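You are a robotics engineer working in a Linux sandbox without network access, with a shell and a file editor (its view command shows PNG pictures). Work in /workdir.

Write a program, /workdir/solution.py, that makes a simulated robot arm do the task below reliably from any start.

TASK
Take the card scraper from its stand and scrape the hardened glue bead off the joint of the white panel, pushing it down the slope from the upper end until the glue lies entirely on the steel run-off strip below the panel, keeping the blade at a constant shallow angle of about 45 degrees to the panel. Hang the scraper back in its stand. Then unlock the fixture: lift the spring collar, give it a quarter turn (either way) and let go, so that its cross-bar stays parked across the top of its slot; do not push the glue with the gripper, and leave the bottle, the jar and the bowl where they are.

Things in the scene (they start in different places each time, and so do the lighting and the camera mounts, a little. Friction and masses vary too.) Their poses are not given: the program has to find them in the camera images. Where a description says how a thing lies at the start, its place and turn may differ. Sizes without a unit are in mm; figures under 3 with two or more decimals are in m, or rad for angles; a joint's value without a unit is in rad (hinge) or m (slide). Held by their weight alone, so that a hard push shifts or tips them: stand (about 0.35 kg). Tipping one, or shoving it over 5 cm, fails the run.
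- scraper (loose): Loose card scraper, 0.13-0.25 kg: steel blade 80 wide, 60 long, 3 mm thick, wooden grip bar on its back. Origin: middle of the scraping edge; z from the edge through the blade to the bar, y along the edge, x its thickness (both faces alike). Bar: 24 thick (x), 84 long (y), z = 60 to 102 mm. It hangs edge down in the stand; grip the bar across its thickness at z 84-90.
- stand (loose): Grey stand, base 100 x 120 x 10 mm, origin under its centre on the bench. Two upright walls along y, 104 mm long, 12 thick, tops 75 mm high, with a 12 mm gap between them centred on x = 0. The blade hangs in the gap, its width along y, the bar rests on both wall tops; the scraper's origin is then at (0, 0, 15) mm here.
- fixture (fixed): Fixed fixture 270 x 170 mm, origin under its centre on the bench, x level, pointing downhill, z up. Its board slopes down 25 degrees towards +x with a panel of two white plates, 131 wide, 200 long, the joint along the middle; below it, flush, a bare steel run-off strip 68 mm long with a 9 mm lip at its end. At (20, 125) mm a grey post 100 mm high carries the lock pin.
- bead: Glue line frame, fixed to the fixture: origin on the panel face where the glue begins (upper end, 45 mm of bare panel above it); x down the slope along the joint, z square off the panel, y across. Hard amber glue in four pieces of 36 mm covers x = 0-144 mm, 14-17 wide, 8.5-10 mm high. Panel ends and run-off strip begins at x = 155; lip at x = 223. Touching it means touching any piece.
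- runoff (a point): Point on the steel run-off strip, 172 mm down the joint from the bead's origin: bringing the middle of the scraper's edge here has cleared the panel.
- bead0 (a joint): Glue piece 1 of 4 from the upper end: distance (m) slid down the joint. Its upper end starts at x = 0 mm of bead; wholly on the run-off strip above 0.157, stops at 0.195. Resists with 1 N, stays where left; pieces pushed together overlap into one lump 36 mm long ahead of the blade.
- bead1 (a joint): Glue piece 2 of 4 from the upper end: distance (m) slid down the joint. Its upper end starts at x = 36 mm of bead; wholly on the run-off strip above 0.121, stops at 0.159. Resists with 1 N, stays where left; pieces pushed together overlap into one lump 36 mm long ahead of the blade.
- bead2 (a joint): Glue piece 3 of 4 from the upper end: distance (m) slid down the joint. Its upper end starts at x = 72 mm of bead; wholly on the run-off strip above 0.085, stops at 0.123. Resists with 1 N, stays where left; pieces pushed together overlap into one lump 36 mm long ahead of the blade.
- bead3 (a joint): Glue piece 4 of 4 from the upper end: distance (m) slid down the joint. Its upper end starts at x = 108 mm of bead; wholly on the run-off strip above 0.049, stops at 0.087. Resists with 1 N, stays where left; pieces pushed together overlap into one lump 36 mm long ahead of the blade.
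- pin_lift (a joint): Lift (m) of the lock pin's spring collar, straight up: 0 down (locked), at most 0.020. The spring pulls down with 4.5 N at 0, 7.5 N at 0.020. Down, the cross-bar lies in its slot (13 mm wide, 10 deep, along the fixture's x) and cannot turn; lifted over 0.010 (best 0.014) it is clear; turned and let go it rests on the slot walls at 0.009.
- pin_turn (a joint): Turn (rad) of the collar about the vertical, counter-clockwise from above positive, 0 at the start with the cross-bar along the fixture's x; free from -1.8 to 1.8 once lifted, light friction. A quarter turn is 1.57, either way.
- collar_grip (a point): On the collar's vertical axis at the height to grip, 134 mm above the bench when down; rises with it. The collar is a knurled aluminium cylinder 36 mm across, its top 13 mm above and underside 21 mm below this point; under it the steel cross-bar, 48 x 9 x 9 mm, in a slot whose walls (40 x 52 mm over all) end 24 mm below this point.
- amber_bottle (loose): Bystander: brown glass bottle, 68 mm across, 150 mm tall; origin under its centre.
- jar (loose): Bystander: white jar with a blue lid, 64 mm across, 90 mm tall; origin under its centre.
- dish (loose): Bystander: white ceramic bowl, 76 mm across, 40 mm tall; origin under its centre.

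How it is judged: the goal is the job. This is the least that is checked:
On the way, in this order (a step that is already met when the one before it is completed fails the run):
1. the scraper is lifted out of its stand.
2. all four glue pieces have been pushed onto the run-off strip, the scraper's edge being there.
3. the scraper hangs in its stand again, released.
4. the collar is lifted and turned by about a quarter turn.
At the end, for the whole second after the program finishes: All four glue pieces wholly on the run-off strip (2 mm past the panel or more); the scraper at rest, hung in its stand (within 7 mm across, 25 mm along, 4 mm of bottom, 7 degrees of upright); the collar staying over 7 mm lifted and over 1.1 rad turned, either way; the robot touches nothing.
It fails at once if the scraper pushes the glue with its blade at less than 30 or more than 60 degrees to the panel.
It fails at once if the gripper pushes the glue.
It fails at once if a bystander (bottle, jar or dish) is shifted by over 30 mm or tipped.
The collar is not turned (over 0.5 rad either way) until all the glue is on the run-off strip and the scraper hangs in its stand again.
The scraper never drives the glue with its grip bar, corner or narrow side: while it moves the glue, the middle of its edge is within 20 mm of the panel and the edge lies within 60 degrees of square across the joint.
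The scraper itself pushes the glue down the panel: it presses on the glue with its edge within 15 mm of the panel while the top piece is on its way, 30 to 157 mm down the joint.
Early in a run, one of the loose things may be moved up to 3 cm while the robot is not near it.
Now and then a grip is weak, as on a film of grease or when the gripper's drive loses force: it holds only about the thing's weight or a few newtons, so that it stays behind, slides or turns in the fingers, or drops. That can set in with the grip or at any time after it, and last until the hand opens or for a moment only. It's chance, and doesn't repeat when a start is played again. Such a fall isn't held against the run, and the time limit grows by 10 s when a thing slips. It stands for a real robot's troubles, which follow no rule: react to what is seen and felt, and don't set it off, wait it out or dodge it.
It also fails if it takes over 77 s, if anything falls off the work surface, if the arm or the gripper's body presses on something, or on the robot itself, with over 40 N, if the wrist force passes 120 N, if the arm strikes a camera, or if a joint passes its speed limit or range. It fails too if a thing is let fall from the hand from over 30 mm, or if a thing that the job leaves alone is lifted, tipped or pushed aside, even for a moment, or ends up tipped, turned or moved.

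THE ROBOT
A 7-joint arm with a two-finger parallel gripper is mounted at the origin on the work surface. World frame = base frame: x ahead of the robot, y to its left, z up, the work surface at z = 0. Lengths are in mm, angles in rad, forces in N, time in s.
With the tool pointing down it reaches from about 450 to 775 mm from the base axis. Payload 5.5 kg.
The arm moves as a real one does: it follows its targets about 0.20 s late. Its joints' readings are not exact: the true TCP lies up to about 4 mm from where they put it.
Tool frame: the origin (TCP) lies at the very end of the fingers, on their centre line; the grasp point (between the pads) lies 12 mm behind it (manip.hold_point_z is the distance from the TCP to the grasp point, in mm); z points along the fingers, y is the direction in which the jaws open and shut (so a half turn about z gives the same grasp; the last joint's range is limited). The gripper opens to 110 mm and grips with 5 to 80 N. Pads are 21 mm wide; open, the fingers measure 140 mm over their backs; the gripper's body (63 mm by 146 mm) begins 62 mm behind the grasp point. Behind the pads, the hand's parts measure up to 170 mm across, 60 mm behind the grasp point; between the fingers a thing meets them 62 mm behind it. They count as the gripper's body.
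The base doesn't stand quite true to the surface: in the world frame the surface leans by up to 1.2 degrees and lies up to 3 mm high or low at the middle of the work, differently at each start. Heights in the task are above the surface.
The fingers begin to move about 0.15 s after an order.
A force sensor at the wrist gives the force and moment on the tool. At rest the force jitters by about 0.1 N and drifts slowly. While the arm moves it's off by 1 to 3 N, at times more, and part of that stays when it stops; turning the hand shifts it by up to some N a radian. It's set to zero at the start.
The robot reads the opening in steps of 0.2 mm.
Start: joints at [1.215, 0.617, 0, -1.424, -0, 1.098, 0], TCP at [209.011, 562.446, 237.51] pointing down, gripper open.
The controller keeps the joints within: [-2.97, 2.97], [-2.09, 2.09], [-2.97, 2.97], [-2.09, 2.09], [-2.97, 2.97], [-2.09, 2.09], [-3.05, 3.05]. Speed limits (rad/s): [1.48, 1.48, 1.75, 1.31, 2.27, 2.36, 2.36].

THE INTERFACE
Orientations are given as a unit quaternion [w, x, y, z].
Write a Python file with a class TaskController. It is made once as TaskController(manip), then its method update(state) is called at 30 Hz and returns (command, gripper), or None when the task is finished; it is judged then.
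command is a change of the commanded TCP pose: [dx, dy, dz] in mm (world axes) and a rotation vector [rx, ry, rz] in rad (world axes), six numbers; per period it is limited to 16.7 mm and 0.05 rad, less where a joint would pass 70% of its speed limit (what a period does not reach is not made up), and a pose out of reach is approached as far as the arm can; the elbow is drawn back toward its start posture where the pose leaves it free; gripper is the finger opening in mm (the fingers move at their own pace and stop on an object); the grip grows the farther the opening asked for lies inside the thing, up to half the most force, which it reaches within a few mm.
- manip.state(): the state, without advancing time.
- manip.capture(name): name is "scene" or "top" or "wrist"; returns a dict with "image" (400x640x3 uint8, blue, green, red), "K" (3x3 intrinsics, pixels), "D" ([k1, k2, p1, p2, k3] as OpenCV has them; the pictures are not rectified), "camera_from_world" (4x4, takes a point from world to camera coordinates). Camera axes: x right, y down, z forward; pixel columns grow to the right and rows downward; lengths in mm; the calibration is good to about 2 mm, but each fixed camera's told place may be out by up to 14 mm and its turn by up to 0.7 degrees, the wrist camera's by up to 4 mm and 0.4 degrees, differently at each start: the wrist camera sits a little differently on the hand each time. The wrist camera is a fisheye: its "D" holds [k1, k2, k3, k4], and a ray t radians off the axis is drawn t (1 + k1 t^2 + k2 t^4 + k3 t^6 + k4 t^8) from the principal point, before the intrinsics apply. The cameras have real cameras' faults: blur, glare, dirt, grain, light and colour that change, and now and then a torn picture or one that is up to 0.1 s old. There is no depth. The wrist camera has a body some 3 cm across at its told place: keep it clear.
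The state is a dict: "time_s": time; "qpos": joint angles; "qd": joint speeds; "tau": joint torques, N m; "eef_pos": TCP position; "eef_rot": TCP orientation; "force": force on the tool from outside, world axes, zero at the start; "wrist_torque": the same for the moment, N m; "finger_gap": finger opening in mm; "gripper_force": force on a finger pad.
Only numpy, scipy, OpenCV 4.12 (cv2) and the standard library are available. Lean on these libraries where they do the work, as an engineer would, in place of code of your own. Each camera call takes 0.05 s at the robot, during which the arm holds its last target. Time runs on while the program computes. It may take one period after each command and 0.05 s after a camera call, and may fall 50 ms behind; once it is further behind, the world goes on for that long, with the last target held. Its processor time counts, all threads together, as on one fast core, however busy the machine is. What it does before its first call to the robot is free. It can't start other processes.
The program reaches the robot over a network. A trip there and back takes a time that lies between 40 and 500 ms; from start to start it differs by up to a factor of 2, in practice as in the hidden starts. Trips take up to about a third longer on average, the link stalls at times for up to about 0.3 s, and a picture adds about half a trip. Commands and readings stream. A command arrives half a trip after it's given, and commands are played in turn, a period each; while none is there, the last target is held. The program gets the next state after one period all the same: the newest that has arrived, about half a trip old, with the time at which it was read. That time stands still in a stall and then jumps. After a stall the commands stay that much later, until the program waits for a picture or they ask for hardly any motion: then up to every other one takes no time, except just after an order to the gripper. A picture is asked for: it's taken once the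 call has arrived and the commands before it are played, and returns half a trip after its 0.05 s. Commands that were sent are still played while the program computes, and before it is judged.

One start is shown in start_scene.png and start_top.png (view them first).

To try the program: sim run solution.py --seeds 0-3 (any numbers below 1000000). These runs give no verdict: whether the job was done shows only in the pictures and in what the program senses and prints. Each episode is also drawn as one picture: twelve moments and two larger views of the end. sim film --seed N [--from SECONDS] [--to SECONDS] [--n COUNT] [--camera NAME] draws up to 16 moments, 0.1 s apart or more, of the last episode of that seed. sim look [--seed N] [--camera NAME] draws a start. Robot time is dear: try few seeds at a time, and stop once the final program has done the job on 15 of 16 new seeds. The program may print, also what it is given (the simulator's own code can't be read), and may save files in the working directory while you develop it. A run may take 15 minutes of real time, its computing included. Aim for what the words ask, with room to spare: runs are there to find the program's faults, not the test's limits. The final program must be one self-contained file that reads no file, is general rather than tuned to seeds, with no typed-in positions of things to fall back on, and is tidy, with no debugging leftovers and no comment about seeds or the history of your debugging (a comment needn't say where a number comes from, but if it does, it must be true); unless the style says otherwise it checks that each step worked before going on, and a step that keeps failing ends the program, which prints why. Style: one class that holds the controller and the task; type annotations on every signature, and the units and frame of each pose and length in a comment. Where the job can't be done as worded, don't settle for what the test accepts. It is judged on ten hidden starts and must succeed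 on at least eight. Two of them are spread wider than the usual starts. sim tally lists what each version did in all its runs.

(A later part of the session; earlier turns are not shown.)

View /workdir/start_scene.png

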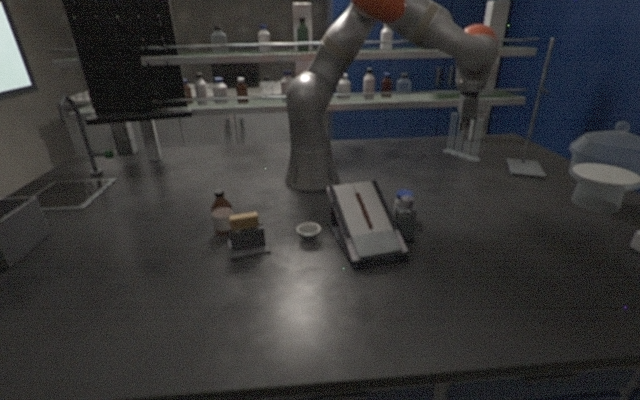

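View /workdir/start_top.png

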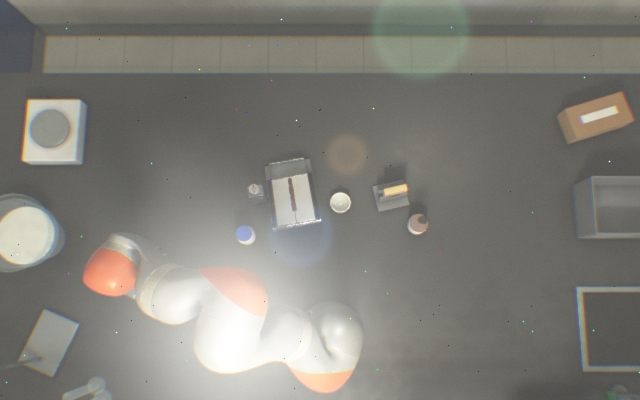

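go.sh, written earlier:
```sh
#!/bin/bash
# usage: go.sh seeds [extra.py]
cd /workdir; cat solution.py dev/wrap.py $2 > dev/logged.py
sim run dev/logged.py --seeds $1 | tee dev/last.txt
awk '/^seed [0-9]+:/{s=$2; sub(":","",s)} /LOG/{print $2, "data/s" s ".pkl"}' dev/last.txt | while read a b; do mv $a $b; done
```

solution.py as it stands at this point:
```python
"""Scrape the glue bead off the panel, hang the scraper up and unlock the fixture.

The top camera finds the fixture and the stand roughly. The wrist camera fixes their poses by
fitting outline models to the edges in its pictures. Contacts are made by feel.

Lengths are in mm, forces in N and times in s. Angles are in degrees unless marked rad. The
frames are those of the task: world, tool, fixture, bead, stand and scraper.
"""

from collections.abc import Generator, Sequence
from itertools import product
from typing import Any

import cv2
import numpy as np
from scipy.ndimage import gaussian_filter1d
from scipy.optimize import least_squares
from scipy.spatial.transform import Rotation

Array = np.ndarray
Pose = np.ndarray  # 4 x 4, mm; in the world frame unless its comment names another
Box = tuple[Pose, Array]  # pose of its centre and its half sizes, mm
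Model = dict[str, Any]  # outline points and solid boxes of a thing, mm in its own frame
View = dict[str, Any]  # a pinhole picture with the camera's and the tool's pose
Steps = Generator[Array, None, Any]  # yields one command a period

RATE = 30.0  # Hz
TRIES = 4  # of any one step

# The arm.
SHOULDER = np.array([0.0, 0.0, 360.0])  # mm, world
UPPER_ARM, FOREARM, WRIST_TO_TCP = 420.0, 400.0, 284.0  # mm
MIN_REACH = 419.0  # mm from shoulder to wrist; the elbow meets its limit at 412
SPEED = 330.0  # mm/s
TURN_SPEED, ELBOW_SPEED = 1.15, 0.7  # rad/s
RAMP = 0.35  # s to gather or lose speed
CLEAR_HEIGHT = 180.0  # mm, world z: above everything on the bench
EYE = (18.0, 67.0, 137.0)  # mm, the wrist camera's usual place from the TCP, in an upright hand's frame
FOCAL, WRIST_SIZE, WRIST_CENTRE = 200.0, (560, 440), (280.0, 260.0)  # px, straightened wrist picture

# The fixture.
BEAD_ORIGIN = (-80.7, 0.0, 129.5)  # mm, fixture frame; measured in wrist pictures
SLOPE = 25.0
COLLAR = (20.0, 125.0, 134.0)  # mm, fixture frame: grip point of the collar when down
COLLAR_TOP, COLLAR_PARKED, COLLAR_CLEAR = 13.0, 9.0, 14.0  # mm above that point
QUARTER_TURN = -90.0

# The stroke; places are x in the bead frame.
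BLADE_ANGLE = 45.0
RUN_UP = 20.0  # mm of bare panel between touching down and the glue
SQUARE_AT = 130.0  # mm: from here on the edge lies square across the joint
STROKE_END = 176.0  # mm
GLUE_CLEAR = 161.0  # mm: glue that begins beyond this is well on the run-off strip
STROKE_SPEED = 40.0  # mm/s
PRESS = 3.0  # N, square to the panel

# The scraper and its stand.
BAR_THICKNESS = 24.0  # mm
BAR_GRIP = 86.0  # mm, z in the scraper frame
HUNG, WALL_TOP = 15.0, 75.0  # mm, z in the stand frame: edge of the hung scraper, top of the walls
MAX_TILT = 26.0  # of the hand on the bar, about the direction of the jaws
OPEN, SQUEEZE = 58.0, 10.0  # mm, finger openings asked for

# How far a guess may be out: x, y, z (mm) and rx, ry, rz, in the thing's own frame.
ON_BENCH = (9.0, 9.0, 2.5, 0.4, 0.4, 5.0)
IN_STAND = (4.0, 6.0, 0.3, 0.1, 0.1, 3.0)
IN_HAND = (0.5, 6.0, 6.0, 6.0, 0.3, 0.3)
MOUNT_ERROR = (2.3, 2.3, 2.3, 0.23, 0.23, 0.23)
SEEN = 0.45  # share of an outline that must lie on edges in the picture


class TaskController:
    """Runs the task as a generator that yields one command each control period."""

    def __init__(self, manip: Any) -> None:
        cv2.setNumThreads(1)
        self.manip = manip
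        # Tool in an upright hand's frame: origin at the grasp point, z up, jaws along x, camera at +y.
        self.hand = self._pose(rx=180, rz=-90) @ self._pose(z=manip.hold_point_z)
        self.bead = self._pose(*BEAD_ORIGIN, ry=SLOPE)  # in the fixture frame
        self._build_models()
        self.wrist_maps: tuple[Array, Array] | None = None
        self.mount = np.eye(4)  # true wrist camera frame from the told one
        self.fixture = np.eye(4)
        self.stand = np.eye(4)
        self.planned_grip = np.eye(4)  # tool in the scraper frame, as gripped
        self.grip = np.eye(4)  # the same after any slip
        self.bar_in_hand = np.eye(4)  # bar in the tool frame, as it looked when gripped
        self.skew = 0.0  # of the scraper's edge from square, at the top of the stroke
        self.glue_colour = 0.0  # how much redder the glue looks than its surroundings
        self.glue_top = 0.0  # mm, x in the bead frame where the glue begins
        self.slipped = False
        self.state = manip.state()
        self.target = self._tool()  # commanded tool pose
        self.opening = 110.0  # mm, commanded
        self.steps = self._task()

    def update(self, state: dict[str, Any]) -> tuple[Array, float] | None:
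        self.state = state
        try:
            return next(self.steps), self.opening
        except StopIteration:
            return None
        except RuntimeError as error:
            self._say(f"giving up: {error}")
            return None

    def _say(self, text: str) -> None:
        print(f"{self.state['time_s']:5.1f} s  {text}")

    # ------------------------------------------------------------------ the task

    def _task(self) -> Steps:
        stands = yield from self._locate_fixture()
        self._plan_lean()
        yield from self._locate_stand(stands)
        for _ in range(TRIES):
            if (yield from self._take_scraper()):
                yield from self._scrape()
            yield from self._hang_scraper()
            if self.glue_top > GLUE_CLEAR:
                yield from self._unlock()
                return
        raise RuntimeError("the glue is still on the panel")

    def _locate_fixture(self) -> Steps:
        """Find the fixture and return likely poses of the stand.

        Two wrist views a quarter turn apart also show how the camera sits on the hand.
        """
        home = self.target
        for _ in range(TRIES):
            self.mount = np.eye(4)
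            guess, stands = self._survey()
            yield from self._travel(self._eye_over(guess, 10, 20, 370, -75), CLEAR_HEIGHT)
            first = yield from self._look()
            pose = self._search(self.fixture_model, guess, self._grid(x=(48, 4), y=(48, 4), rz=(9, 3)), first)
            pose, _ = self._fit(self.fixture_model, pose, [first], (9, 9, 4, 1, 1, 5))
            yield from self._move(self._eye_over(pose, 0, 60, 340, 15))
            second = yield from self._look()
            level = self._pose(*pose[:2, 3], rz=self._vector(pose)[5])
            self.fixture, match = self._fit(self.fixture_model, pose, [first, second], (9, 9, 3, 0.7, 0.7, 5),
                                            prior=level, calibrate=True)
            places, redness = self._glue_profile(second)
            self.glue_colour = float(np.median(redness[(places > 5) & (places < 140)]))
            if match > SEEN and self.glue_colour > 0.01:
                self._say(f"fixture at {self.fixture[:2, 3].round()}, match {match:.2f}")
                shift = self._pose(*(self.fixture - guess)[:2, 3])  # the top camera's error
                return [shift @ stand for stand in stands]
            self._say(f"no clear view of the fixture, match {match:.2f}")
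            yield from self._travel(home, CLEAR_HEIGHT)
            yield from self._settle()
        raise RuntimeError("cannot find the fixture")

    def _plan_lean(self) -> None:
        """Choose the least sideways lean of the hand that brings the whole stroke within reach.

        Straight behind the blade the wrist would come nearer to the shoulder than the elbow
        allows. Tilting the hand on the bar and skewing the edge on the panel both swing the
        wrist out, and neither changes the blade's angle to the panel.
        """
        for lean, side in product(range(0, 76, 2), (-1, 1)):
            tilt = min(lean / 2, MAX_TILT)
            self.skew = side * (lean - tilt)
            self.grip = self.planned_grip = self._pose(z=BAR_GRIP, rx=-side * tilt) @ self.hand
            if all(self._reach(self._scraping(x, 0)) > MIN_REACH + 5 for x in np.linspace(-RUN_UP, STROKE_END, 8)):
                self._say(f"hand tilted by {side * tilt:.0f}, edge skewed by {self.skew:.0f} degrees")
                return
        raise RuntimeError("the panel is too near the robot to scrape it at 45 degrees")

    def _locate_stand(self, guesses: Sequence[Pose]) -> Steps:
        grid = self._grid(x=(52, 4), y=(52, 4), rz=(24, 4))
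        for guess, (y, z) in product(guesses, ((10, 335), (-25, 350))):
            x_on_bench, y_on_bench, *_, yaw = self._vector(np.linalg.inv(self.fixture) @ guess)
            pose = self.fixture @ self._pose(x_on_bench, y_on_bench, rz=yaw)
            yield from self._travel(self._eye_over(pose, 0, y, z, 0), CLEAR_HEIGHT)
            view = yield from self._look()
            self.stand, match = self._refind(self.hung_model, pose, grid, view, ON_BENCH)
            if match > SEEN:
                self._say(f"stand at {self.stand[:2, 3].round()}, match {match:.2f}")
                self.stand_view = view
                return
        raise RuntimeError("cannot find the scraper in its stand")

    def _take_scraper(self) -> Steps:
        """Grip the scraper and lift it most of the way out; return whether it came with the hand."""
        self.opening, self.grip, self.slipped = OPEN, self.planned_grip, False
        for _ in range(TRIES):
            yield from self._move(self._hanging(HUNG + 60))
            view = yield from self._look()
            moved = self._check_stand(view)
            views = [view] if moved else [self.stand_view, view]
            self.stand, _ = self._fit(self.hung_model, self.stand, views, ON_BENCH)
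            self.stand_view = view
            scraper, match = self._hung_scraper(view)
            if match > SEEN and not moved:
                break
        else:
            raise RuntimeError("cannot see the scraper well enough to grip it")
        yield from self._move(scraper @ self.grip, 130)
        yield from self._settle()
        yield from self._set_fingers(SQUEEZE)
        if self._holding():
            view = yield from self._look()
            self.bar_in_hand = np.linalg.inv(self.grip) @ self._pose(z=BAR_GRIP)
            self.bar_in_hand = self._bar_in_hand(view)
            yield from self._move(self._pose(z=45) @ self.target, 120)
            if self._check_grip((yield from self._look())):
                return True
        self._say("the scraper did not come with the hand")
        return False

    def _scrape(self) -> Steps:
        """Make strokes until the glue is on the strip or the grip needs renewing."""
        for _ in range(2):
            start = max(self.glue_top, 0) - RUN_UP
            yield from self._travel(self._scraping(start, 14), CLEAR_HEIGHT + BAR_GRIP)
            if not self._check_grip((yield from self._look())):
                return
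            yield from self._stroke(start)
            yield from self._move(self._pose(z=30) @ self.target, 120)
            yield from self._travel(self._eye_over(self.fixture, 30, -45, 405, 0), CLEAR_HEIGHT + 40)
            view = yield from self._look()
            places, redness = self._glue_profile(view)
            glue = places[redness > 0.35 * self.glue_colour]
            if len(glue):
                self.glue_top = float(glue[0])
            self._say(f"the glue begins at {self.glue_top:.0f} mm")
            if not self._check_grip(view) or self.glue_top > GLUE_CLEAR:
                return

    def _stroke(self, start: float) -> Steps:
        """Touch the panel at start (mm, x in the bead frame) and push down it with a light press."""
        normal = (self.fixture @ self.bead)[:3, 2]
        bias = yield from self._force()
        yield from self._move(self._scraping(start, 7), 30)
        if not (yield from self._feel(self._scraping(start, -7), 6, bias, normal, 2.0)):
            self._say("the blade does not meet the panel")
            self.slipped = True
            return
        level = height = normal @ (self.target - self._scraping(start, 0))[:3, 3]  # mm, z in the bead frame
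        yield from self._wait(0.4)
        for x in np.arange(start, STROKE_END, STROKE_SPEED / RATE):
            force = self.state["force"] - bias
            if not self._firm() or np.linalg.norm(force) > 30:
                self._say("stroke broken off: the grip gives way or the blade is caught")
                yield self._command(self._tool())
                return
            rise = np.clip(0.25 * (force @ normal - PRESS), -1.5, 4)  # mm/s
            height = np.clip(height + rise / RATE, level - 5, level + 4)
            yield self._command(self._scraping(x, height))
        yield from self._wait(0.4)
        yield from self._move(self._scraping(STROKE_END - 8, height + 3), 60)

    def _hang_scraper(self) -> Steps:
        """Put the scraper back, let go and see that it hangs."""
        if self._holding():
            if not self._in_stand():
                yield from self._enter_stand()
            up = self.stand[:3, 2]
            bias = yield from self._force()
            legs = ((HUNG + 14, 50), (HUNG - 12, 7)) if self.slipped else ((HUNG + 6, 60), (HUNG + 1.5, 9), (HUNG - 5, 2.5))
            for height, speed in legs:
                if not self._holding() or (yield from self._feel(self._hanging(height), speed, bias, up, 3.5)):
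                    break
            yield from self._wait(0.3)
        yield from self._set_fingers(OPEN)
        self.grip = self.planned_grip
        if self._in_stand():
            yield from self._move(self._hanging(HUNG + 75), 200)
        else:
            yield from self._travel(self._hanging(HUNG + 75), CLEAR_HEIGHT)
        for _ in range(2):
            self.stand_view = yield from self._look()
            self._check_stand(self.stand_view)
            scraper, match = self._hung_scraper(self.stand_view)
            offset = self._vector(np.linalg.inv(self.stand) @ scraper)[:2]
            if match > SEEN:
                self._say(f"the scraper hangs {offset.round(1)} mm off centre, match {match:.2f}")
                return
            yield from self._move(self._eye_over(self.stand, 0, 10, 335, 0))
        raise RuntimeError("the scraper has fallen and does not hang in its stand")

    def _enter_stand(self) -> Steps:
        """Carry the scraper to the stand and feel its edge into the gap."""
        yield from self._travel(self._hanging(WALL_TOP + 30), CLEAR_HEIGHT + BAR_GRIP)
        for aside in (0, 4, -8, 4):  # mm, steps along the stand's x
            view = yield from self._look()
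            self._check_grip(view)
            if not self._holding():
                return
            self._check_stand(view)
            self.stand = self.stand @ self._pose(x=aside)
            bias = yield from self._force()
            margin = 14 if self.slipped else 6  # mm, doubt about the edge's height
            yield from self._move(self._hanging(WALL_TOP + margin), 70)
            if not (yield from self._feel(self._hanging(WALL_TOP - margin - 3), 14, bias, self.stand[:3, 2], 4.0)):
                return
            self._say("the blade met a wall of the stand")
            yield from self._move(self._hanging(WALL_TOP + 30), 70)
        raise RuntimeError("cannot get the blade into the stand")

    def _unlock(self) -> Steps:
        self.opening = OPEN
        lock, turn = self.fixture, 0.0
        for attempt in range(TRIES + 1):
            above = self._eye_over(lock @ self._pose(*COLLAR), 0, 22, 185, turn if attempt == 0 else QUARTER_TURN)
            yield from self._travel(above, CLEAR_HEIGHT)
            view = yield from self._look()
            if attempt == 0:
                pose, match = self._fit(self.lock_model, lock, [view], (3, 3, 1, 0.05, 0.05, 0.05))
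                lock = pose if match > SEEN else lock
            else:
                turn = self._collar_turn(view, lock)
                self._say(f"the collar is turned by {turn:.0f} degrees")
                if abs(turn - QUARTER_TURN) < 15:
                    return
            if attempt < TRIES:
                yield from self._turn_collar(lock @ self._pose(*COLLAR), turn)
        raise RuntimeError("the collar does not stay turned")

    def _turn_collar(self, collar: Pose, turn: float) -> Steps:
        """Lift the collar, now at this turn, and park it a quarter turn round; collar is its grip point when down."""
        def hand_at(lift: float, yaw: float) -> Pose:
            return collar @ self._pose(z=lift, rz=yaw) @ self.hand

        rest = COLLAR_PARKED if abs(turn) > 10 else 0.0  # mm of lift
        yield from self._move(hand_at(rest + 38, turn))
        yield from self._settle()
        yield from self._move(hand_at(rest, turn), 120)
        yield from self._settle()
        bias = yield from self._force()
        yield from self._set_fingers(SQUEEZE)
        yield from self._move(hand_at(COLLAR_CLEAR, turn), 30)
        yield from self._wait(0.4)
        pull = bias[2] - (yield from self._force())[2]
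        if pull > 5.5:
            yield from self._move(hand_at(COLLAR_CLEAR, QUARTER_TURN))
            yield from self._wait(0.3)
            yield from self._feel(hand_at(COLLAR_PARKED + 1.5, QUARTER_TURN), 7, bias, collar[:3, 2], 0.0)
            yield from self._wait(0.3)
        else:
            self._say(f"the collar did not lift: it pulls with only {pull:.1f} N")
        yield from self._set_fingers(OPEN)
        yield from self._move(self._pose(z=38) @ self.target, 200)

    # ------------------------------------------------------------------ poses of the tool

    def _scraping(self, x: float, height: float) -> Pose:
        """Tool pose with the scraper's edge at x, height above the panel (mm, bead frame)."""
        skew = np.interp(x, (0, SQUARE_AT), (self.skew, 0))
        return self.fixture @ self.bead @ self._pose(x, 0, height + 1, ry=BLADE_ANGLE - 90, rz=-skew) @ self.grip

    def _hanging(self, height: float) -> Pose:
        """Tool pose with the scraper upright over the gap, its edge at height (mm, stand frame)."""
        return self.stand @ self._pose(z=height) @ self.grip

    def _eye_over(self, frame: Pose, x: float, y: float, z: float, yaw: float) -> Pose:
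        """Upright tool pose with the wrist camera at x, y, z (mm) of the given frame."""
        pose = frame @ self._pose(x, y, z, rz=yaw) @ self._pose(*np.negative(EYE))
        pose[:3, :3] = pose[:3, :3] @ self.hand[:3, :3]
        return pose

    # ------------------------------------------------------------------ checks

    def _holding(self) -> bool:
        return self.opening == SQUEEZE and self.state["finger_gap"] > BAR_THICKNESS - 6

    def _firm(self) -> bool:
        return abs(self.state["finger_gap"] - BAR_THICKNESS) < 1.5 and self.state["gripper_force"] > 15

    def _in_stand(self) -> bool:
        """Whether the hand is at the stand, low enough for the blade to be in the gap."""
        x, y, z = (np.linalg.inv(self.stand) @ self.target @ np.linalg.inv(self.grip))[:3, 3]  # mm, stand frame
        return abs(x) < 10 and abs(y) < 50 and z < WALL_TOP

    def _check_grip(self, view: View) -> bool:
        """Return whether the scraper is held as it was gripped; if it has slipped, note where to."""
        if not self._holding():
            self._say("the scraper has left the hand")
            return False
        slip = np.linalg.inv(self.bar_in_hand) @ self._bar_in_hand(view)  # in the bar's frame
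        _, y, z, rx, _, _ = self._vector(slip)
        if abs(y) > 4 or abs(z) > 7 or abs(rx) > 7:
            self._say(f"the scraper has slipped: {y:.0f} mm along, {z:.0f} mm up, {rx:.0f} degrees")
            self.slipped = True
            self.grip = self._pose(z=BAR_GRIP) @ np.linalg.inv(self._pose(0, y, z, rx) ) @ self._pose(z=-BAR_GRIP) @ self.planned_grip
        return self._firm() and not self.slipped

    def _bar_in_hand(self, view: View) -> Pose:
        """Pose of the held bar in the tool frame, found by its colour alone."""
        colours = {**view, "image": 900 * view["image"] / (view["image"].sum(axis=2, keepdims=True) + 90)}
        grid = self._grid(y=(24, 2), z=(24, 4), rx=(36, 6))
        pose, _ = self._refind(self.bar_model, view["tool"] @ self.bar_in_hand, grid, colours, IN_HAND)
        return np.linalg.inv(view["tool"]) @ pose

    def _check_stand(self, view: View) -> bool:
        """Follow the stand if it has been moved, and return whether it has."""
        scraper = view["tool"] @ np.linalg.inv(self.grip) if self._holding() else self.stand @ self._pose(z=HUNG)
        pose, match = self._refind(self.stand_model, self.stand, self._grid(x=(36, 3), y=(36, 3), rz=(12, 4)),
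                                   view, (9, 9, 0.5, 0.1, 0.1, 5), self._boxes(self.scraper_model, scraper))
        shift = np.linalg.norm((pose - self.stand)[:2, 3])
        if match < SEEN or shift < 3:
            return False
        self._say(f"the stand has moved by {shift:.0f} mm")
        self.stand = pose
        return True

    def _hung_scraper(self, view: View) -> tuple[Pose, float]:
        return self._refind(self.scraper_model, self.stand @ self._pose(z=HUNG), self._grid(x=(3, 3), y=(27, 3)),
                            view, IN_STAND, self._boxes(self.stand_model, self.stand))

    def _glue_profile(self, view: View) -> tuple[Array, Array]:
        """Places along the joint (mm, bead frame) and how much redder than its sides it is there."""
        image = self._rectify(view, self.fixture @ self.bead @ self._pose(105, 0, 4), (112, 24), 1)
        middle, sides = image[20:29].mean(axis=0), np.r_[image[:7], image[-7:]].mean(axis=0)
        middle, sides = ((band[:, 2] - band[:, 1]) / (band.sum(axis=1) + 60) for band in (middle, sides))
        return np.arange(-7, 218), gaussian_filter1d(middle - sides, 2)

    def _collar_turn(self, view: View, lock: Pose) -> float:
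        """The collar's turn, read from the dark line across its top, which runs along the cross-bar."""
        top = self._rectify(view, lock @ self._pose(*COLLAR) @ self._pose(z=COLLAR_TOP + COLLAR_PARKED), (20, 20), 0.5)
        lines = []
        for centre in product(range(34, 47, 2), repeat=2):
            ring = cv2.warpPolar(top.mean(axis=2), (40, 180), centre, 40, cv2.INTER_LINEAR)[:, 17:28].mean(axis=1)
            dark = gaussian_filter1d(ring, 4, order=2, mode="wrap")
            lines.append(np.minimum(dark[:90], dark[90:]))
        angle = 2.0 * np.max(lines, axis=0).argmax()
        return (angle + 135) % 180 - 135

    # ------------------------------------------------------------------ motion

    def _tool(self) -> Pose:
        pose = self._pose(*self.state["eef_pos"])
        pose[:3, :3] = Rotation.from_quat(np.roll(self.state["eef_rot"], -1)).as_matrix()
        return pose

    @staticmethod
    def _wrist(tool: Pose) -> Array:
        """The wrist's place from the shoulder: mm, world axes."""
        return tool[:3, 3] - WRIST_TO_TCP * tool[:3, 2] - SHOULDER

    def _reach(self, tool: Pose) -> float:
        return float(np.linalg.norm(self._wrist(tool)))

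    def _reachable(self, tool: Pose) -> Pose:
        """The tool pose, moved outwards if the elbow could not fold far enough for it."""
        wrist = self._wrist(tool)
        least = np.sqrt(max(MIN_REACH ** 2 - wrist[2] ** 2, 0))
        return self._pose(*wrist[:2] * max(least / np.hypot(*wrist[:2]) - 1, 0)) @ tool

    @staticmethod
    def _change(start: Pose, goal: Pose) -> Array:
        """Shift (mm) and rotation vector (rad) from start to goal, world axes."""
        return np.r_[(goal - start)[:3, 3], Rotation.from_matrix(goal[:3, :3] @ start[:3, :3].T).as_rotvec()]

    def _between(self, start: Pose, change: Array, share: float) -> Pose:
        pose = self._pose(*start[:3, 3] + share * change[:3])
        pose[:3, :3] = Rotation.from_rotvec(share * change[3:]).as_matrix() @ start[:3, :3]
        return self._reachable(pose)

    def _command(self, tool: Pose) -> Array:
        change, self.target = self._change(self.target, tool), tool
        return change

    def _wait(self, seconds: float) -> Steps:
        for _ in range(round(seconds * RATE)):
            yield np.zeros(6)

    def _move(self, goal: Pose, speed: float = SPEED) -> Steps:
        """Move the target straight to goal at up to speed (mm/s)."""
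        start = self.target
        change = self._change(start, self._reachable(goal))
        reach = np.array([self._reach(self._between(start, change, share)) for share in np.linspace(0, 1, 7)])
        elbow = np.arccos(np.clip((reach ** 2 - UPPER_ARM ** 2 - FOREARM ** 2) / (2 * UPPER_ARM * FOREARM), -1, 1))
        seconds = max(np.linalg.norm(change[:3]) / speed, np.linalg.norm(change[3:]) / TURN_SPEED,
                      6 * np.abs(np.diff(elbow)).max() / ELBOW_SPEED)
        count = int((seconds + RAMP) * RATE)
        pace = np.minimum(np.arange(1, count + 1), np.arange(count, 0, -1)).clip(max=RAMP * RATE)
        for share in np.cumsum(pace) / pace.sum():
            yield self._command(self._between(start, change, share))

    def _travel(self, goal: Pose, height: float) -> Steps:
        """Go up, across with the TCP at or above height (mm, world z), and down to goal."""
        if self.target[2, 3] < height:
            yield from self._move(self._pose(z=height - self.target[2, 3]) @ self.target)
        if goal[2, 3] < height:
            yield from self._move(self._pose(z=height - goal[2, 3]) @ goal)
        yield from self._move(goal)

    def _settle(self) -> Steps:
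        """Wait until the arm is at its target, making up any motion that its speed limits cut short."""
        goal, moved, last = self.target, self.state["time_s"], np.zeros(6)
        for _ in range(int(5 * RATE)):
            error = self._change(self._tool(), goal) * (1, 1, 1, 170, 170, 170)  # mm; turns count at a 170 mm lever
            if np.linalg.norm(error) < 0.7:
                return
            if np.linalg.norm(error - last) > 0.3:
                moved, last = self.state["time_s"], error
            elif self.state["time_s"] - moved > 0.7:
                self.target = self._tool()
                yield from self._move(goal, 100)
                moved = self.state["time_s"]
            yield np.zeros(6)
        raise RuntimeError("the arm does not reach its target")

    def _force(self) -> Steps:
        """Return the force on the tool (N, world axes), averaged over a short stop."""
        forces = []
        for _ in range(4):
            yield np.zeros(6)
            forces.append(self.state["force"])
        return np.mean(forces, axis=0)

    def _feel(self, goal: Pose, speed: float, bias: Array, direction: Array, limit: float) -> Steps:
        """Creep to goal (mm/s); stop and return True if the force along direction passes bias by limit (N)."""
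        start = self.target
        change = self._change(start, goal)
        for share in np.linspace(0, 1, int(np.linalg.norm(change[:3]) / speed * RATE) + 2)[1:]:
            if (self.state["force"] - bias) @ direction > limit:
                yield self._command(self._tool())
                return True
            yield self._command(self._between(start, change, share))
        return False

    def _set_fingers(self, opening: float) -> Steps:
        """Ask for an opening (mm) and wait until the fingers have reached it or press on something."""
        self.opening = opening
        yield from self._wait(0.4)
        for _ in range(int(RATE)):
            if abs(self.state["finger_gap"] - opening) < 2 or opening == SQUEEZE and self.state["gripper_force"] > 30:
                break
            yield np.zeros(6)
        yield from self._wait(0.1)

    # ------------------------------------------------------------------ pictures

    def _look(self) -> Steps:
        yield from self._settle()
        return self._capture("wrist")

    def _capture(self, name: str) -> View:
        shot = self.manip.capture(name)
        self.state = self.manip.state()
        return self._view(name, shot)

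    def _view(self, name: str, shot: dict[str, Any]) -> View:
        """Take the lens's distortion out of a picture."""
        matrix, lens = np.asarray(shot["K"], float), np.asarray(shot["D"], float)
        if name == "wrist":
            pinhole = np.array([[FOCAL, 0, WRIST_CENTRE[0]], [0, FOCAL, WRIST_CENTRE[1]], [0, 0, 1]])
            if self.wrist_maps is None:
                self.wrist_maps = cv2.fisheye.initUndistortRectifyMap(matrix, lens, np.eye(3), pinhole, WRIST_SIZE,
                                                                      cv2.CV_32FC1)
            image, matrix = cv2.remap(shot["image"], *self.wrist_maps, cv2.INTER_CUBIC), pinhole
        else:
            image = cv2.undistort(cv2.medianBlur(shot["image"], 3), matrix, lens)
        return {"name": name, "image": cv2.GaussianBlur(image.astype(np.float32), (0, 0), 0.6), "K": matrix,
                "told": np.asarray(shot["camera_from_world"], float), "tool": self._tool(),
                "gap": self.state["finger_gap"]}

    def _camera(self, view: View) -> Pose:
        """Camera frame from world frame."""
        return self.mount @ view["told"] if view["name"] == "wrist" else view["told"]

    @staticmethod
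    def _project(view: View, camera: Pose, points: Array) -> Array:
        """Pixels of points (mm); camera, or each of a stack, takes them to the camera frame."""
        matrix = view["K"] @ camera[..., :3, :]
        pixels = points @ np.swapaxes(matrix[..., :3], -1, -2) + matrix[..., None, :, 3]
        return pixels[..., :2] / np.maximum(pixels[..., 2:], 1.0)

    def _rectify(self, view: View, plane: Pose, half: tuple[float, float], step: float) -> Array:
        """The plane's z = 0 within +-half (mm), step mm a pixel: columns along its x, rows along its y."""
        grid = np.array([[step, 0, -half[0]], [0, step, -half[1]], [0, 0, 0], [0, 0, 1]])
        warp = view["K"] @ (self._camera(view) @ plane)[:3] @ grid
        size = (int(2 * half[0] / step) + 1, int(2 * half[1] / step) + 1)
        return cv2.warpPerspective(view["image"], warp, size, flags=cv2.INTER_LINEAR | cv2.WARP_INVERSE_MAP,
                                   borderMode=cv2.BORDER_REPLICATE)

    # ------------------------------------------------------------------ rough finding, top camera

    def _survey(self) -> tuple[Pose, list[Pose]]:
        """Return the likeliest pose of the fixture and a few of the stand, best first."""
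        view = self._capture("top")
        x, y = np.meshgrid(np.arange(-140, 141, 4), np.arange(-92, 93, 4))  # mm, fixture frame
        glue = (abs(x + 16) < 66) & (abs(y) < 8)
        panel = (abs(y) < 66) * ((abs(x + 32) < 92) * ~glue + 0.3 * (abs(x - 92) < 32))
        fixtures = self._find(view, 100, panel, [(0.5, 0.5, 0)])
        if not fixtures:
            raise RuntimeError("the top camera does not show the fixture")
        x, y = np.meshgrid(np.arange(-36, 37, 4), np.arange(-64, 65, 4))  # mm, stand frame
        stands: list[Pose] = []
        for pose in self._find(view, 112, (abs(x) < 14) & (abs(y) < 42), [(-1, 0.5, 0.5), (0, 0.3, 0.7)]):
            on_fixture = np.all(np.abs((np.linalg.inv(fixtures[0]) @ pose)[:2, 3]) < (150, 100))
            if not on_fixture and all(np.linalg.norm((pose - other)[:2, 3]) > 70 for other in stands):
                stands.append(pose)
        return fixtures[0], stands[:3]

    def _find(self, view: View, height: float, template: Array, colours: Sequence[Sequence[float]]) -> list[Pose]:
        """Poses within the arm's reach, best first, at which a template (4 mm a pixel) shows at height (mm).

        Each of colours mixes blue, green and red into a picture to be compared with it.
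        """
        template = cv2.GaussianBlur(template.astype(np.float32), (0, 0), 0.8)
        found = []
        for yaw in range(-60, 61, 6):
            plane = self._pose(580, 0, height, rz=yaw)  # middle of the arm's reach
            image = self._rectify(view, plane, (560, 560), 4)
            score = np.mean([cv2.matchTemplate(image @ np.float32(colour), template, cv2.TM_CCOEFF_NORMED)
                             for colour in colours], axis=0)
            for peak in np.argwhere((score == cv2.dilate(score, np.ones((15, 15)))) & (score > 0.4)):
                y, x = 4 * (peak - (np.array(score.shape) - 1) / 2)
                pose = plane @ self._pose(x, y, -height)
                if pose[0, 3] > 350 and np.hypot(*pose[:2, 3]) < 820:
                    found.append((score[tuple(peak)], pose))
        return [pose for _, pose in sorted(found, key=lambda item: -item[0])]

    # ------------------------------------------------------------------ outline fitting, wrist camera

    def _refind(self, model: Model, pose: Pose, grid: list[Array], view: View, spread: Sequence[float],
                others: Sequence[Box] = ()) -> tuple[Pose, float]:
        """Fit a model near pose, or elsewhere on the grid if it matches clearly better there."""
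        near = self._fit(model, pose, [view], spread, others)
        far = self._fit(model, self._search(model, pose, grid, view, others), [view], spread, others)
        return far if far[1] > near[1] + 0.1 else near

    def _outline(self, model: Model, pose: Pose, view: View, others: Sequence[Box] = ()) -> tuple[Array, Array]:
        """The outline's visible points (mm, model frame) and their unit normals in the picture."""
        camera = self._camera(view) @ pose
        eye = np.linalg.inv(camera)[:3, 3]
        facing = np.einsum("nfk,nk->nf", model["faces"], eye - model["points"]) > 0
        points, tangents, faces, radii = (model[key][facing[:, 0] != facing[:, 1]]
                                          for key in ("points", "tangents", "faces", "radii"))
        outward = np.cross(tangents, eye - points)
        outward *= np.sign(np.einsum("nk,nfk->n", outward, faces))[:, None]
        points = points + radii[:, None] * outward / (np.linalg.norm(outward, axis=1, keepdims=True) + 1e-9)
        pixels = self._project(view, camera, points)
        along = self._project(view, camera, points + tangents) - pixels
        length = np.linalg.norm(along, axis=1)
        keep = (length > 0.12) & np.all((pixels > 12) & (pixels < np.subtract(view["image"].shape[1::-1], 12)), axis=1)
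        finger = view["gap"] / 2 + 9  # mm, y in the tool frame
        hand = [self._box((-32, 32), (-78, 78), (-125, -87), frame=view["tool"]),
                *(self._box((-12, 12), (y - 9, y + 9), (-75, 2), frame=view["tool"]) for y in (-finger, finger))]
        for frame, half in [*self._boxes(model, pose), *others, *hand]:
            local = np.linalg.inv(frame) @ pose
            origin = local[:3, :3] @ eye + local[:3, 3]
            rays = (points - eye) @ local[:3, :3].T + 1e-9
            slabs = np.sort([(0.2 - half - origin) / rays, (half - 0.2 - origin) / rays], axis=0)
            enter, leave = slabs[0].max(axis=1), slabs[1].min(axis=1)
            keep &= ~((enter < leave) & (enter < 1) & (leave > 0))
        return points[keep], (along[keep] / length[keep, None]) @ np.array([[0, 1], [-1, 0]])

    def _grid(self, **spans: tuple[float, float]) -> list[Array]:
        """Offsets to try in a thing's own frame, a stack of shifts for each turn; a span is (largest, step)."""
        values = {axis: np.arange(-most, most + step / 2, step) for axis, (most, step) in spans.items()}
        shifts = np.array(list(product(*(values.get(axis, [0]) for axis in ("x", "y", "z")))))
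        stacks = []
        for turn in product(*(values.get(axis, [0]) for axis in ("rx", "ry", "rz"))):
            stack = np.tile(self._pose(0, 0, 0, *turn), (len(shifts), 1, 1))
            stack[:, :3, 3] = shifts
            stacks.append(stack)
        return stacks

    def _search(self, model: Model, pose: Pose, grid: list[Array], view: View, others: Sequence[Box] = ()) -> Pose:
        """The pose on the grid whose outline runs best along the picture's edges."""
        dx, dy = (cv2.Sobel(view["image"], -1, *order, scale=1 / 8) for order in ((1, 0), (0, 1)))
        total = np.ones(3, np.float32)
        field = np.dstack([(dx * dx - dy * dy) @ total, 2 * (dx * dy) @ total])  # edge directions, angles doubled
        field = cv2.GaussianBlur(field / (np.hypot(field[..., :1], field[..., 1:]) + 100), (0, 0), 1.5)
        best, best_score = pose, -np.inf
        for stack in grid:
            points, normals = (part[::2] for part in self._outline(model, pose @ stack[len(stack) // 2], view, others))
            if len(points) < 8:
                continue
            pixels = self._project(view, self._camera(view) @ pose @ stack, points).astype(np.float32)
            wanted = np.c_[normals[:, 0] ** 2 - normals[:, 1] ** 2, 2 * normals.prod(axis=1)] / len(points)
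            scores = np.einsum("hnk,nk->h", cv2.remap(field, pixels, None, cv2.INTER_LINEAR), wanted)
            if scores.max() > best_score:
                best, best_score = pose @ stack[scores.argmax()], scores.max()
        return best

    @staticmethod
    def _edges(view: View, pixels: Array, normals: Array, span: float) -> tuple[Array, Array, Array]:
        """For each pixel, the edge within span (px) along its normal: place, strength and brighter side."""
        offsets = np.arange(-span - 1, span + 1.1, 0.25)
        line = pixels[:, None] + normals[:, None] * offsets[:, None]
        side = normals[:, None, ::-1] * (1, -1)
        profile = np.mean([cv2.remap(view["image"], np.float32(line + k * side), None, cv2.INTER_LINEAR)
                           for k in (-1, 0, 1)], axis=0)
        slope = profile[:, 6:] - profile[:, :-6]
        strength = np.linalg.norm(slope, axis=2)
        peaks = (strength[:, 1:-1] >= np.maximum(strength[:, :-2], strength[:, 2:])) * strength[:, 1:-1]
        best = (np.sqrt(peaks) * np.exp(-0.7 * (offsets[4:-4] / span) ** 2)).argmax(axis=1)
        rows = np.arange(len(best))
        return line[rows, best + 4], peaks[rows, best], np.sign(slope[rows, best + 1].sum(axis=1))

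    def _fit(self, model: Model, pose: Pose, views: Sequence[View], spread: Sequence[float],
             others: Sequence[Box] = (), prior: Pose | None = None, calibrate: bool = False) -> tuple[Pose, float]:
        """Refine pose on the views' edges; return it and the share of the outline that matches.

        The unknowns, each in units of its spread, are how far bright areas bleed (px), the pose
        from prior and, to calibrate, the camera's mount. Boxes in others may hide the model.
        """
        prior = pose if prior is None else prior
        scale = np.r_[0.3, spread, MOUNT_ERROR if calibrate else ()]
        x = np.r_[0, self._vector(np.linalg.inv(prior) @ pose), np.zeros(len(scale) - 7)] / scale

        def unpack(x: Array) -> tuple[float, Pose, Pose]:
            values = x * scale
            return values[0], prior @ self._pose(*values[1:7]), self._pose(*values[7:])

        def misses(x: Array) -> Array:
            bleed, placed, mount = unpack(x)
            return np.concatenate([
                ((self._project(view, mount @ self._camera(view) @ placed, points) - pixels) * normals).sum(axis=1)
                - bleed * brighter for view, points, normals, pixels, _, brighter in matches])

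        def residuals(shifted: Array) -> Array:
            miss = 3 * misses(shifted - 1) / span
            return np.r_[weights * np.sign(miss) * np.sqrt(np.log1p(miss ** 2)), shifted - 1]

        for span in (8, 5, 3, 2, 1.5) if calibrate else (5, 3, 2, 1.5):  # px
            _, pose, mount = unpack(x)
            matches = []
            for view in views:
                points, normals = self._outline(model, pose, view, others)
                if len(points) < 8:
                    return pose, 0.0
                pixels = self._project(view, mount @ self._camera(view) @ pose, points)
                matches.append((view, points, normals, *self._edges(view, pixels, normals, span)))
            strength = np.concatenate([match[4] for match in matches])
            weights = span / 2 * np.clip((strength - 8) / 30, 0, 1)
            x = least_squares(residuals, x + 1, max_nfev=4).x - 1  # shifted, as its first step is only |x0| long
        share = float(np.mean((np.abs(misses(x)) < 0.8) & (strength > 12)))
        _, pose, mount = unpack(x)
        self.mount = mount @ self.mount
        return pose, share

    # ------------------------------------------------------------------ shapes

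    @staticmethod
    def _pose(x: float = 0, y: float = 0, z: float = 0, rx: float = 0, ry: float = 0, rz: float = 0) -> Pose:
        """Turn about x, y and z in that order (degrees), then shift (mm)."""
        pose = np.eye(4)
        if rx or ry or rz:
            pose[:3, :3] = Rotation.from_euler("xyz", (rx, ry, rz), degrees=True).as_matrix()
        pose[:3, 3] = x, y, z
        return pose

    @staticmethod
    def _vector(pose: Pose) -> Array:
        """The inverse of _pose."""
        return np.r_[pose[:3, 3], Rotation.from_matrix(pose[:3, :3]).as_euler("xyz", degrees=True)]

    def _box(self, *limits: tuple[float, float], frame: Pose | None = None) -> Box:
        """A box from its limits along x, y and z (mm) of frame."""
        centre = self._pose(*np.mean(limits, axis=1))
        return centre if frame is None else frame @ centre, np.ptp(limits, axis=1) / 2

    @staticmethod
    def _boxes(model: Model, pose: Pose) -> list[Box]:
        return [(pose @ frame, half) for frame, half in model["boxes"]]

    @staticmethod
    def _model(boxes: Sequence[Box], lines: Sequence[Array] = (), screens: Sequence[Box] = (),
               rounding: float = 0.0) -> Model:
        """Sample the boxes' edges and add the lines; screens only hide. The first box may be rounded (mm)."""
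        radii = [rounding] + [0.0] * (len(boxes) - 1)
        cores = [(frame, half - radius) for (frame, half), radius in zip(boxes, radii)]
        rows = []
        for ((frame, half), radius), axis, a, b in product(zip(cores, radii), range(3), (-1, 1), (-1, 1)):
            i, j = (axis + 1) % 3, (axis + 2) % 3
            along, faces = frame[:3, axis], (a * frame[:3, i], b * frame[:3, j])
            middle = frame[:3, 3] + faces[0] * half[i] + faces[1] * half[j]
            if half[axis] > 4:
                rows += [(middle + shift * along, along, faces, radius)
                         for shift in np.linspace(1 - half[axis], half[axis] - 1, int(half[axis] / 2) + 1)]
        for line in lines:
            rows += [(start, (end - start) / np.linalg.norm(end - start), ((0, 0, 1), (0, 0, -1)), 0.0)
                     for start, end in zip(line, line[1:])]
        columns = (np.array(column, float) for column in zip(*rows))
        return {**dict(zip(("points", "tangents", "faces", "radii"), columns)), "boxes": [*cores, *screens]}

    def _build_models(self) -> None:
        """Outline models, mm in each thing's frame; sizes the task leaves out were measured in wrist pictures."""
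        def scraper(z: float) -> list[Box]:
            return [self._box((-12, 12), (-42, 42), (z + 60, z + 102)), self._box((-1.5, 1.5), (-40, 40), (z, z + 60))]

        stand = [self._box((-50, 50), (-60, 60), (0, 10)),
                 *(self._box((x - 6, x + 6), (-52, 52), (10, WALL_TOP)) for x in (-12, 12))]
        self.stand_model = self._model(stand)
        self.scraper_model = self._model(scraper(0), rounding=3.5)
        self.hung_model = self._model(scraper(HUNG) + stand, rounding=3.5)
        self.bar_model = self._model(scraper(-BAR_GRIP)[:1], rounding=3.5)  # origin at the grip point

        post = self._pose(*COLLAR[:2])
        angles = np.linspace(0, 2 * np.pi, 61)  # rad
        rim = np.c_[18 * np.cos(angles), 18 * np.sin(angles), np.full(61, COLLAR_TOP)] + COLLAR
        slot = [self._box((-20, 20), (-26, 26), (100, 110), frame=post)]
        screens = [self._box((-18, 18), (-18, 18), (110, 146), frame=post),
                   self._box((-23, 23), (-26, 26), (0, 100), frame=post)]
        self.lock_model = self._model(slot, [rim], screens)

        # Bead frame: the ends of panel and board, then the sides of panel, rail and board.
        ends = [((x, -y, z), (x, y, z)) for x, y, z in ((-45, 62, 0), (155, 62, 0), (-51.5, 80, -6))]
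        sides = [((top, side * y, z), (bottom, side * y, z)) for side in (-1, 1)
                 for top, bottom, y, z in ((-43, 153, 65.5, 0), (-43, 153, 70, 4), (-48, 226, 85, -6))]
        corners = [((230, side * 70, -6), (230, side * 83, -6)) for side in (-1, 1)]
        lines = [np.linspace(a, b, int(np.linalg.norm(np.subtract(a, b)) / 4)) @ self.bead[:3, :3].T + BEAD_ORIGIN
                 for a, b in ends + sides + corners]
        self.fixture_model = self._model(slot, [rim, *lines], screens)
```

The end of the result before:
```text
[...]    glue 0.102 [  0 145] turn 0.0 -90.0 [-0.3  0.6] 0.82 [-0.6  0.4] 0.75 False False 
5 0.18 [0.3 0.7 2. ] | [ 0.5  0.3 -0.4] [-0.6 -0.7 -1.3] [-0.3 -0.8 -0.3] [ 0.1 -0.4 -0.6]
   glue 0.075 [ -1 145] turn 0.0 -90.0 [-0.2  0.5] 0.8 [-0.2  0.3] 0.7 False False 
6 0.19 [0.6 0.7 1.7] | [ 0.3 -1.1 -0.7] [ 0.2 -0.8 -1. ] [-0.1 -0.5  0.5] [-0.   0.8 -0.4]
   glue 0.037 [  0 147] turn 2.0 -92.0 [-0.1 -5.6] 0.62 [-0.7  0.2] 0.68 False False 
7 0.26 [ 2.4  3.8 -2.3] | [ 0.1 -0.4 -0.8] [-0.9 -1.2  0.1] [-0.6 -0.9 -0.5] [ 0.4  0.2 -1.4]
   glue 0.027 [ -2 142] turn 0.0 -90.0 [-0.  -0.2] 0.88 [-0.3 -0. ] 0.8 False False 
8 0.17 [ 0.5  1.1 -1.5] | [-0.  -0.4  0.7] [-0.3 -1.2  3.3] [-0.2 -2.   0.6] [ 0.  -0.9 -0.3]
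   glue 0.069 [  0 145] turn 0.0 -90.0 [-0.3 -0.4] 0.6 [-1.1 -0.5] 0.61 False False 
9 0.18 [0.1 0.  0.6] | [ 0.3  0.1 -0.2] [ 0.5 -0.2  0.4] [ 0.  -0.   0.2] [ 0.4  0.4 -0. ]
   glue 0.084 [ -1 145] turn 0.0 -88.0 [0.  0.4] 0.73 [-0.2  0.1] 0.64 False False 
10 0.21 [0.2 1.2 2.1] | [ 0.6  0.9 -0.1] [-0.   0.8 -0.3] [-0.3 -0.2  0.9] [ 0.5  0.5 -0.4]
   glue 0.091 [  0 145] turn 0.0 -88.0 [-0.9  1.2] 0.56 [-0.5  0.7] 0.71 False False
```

```bash
cd /workdir; python3 - <<'E'
s=open('solution.py').read()
s=s.replace("30, -45, 405, 0), CLEAR_HEIGHT + 40)","30, -45, 410, 0), CARRY_HEIGHT)").replace("CLEAR_HEIGHT + BAR_GRIP","CARRY_HEIGHT")
s=s.replace("CLEAR_HEIGHT = 180.0  # mm, world z: above everything on the bench","CLEAR_HEIGHT, CARRY_HEIGHT = 180.0, 265.0  # mm, world z of the TCP: above everything, empty and with the scraper")
s=s.replace("abs(y) > 4 or abs(z) > 7 or abs(rx) > 7","abs(y) > 3.5 or abs(z) > 5 or abs(rx) > 6")
s=s.replace('''            yield from self._move(self._pose(z=30) @ self.target, 120)\n''','')
s=s.replace('''            self.grip = self._pose(z=BAR_GRIP) @ np.linalg.inv(self._pose(0, y, z, rx) ) @ self._pose(z=-BAR_GRIP) @ self.planned_grip
''','''            bar = self._pose(z=BAR_GRIP)
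            self.grip = bar @ np.linalg.inv(bar @ self._pose(0, y, z, rx)) @ self.planned_grip
''')
s=s.replace('''        self.slipped = False
        self.state''','''        self.slipped = False
        self.stand_view: View = {}  # the latest picture of the hung scraper
        self.state''')
open('solution.py','w').write(s)
E
sed -i 's/| tee dev\/last.txt/> dev\/last.txt; grep -v -e LOG -e printed dev\/last.txt/' dev/go.sh; dev/go.sh 11-14
```

```text
seed 11: ran (49.5 s, 0.95 s of it while the program computed)
  peaks (forces smoothed over 0.04 s; joint_speed as a share of its limit): {'wrist_N': 10.75, 'joint_speed': 0.49}
      6.4 s  fixture at [ 523. -275.], match 0.62
      6.4 s  hand tilted by -9, edge skewed by -9 degrees
      8.4 s  stand at [633. 108.], match 0.76
     26.9 s  the glue begins at 174 mm
     36.2 s  the scraper hangs [-0.5 -0.1] mm off centre, match 0.92
     48.2 s  the collar is turned by -90 degrees
seed 12: ran (46.65 s, 1.03 s of it while the program computed)
  peaks (forces smoothed over 0.04 s; joint_speed as a share of its limit): {'wrist_N': 24.59, 'joint_speed': 0.46}
      5.3 s  fixture at [625.  91.], match 0.63
      5.3 s  hand tilted by -0, edge skewed by -0 degrees
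      7.2 s  stand at [515. -83.], match 0.81
     25.0 s  the glue begins at 175 mm
     33.6 s  the scraper hangs [0.1 0.1] mm off centre, match 0.73
     45.3 s  the collar is turned by -90 degrees
seed 13: ran (47.48 s, 1.02 s of it while the program computed)
  peaks (forces smoothed over 0.04 s; joint_speed as a share of its limit): {'wrist_N': 11.81, 'joint_speed': 0.47}
      5.1 s  fixture at [578. 189.], match 0.67
      5.1 s  hand tilted by -0, edge skewed by -0 degrees
      7.2 s  stand at [ 626. -103.], match 0.78
     25.6 s  the glue begins at 178 mm
     34.2 s  the scraper hangs [0.4 0.1] mm off centre, match 0.91
     46.2 s  the collar is turned by -90 degrees
seed 14: ran (47.04 s, 1.02 s of it while the program computed)
  peaks (forces smoothed over 0.04 s; joint_speed as a share of its limit): {'wrist_N': 14.9, 'joint_speed': 0.58}
      4.8 s  fixture at [541. 241.], match 0.68
      4.8 s  hand tilted by 7, edge skewed by 7 degrees
      6.9 s  stand at [498. -77.], match 0.72
     25.2 s  the glue begins at 174 mm
     33.8 s  the scraper hangs [1.  0.4] mm off centre, match 0.52
     45.7 s  the collar is turned by -90 degrees
seed 11 drawn, picture: /workdir/pics/film_17_11.png
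seed 12 drawn, picture: /workdir/pics/film_17_12.png
seed 13 drawn, picture: /workdir/pics/film_17_13.png
seed 14 drawn, picture: /workdir/pics/film_17_14.png
4 run
```

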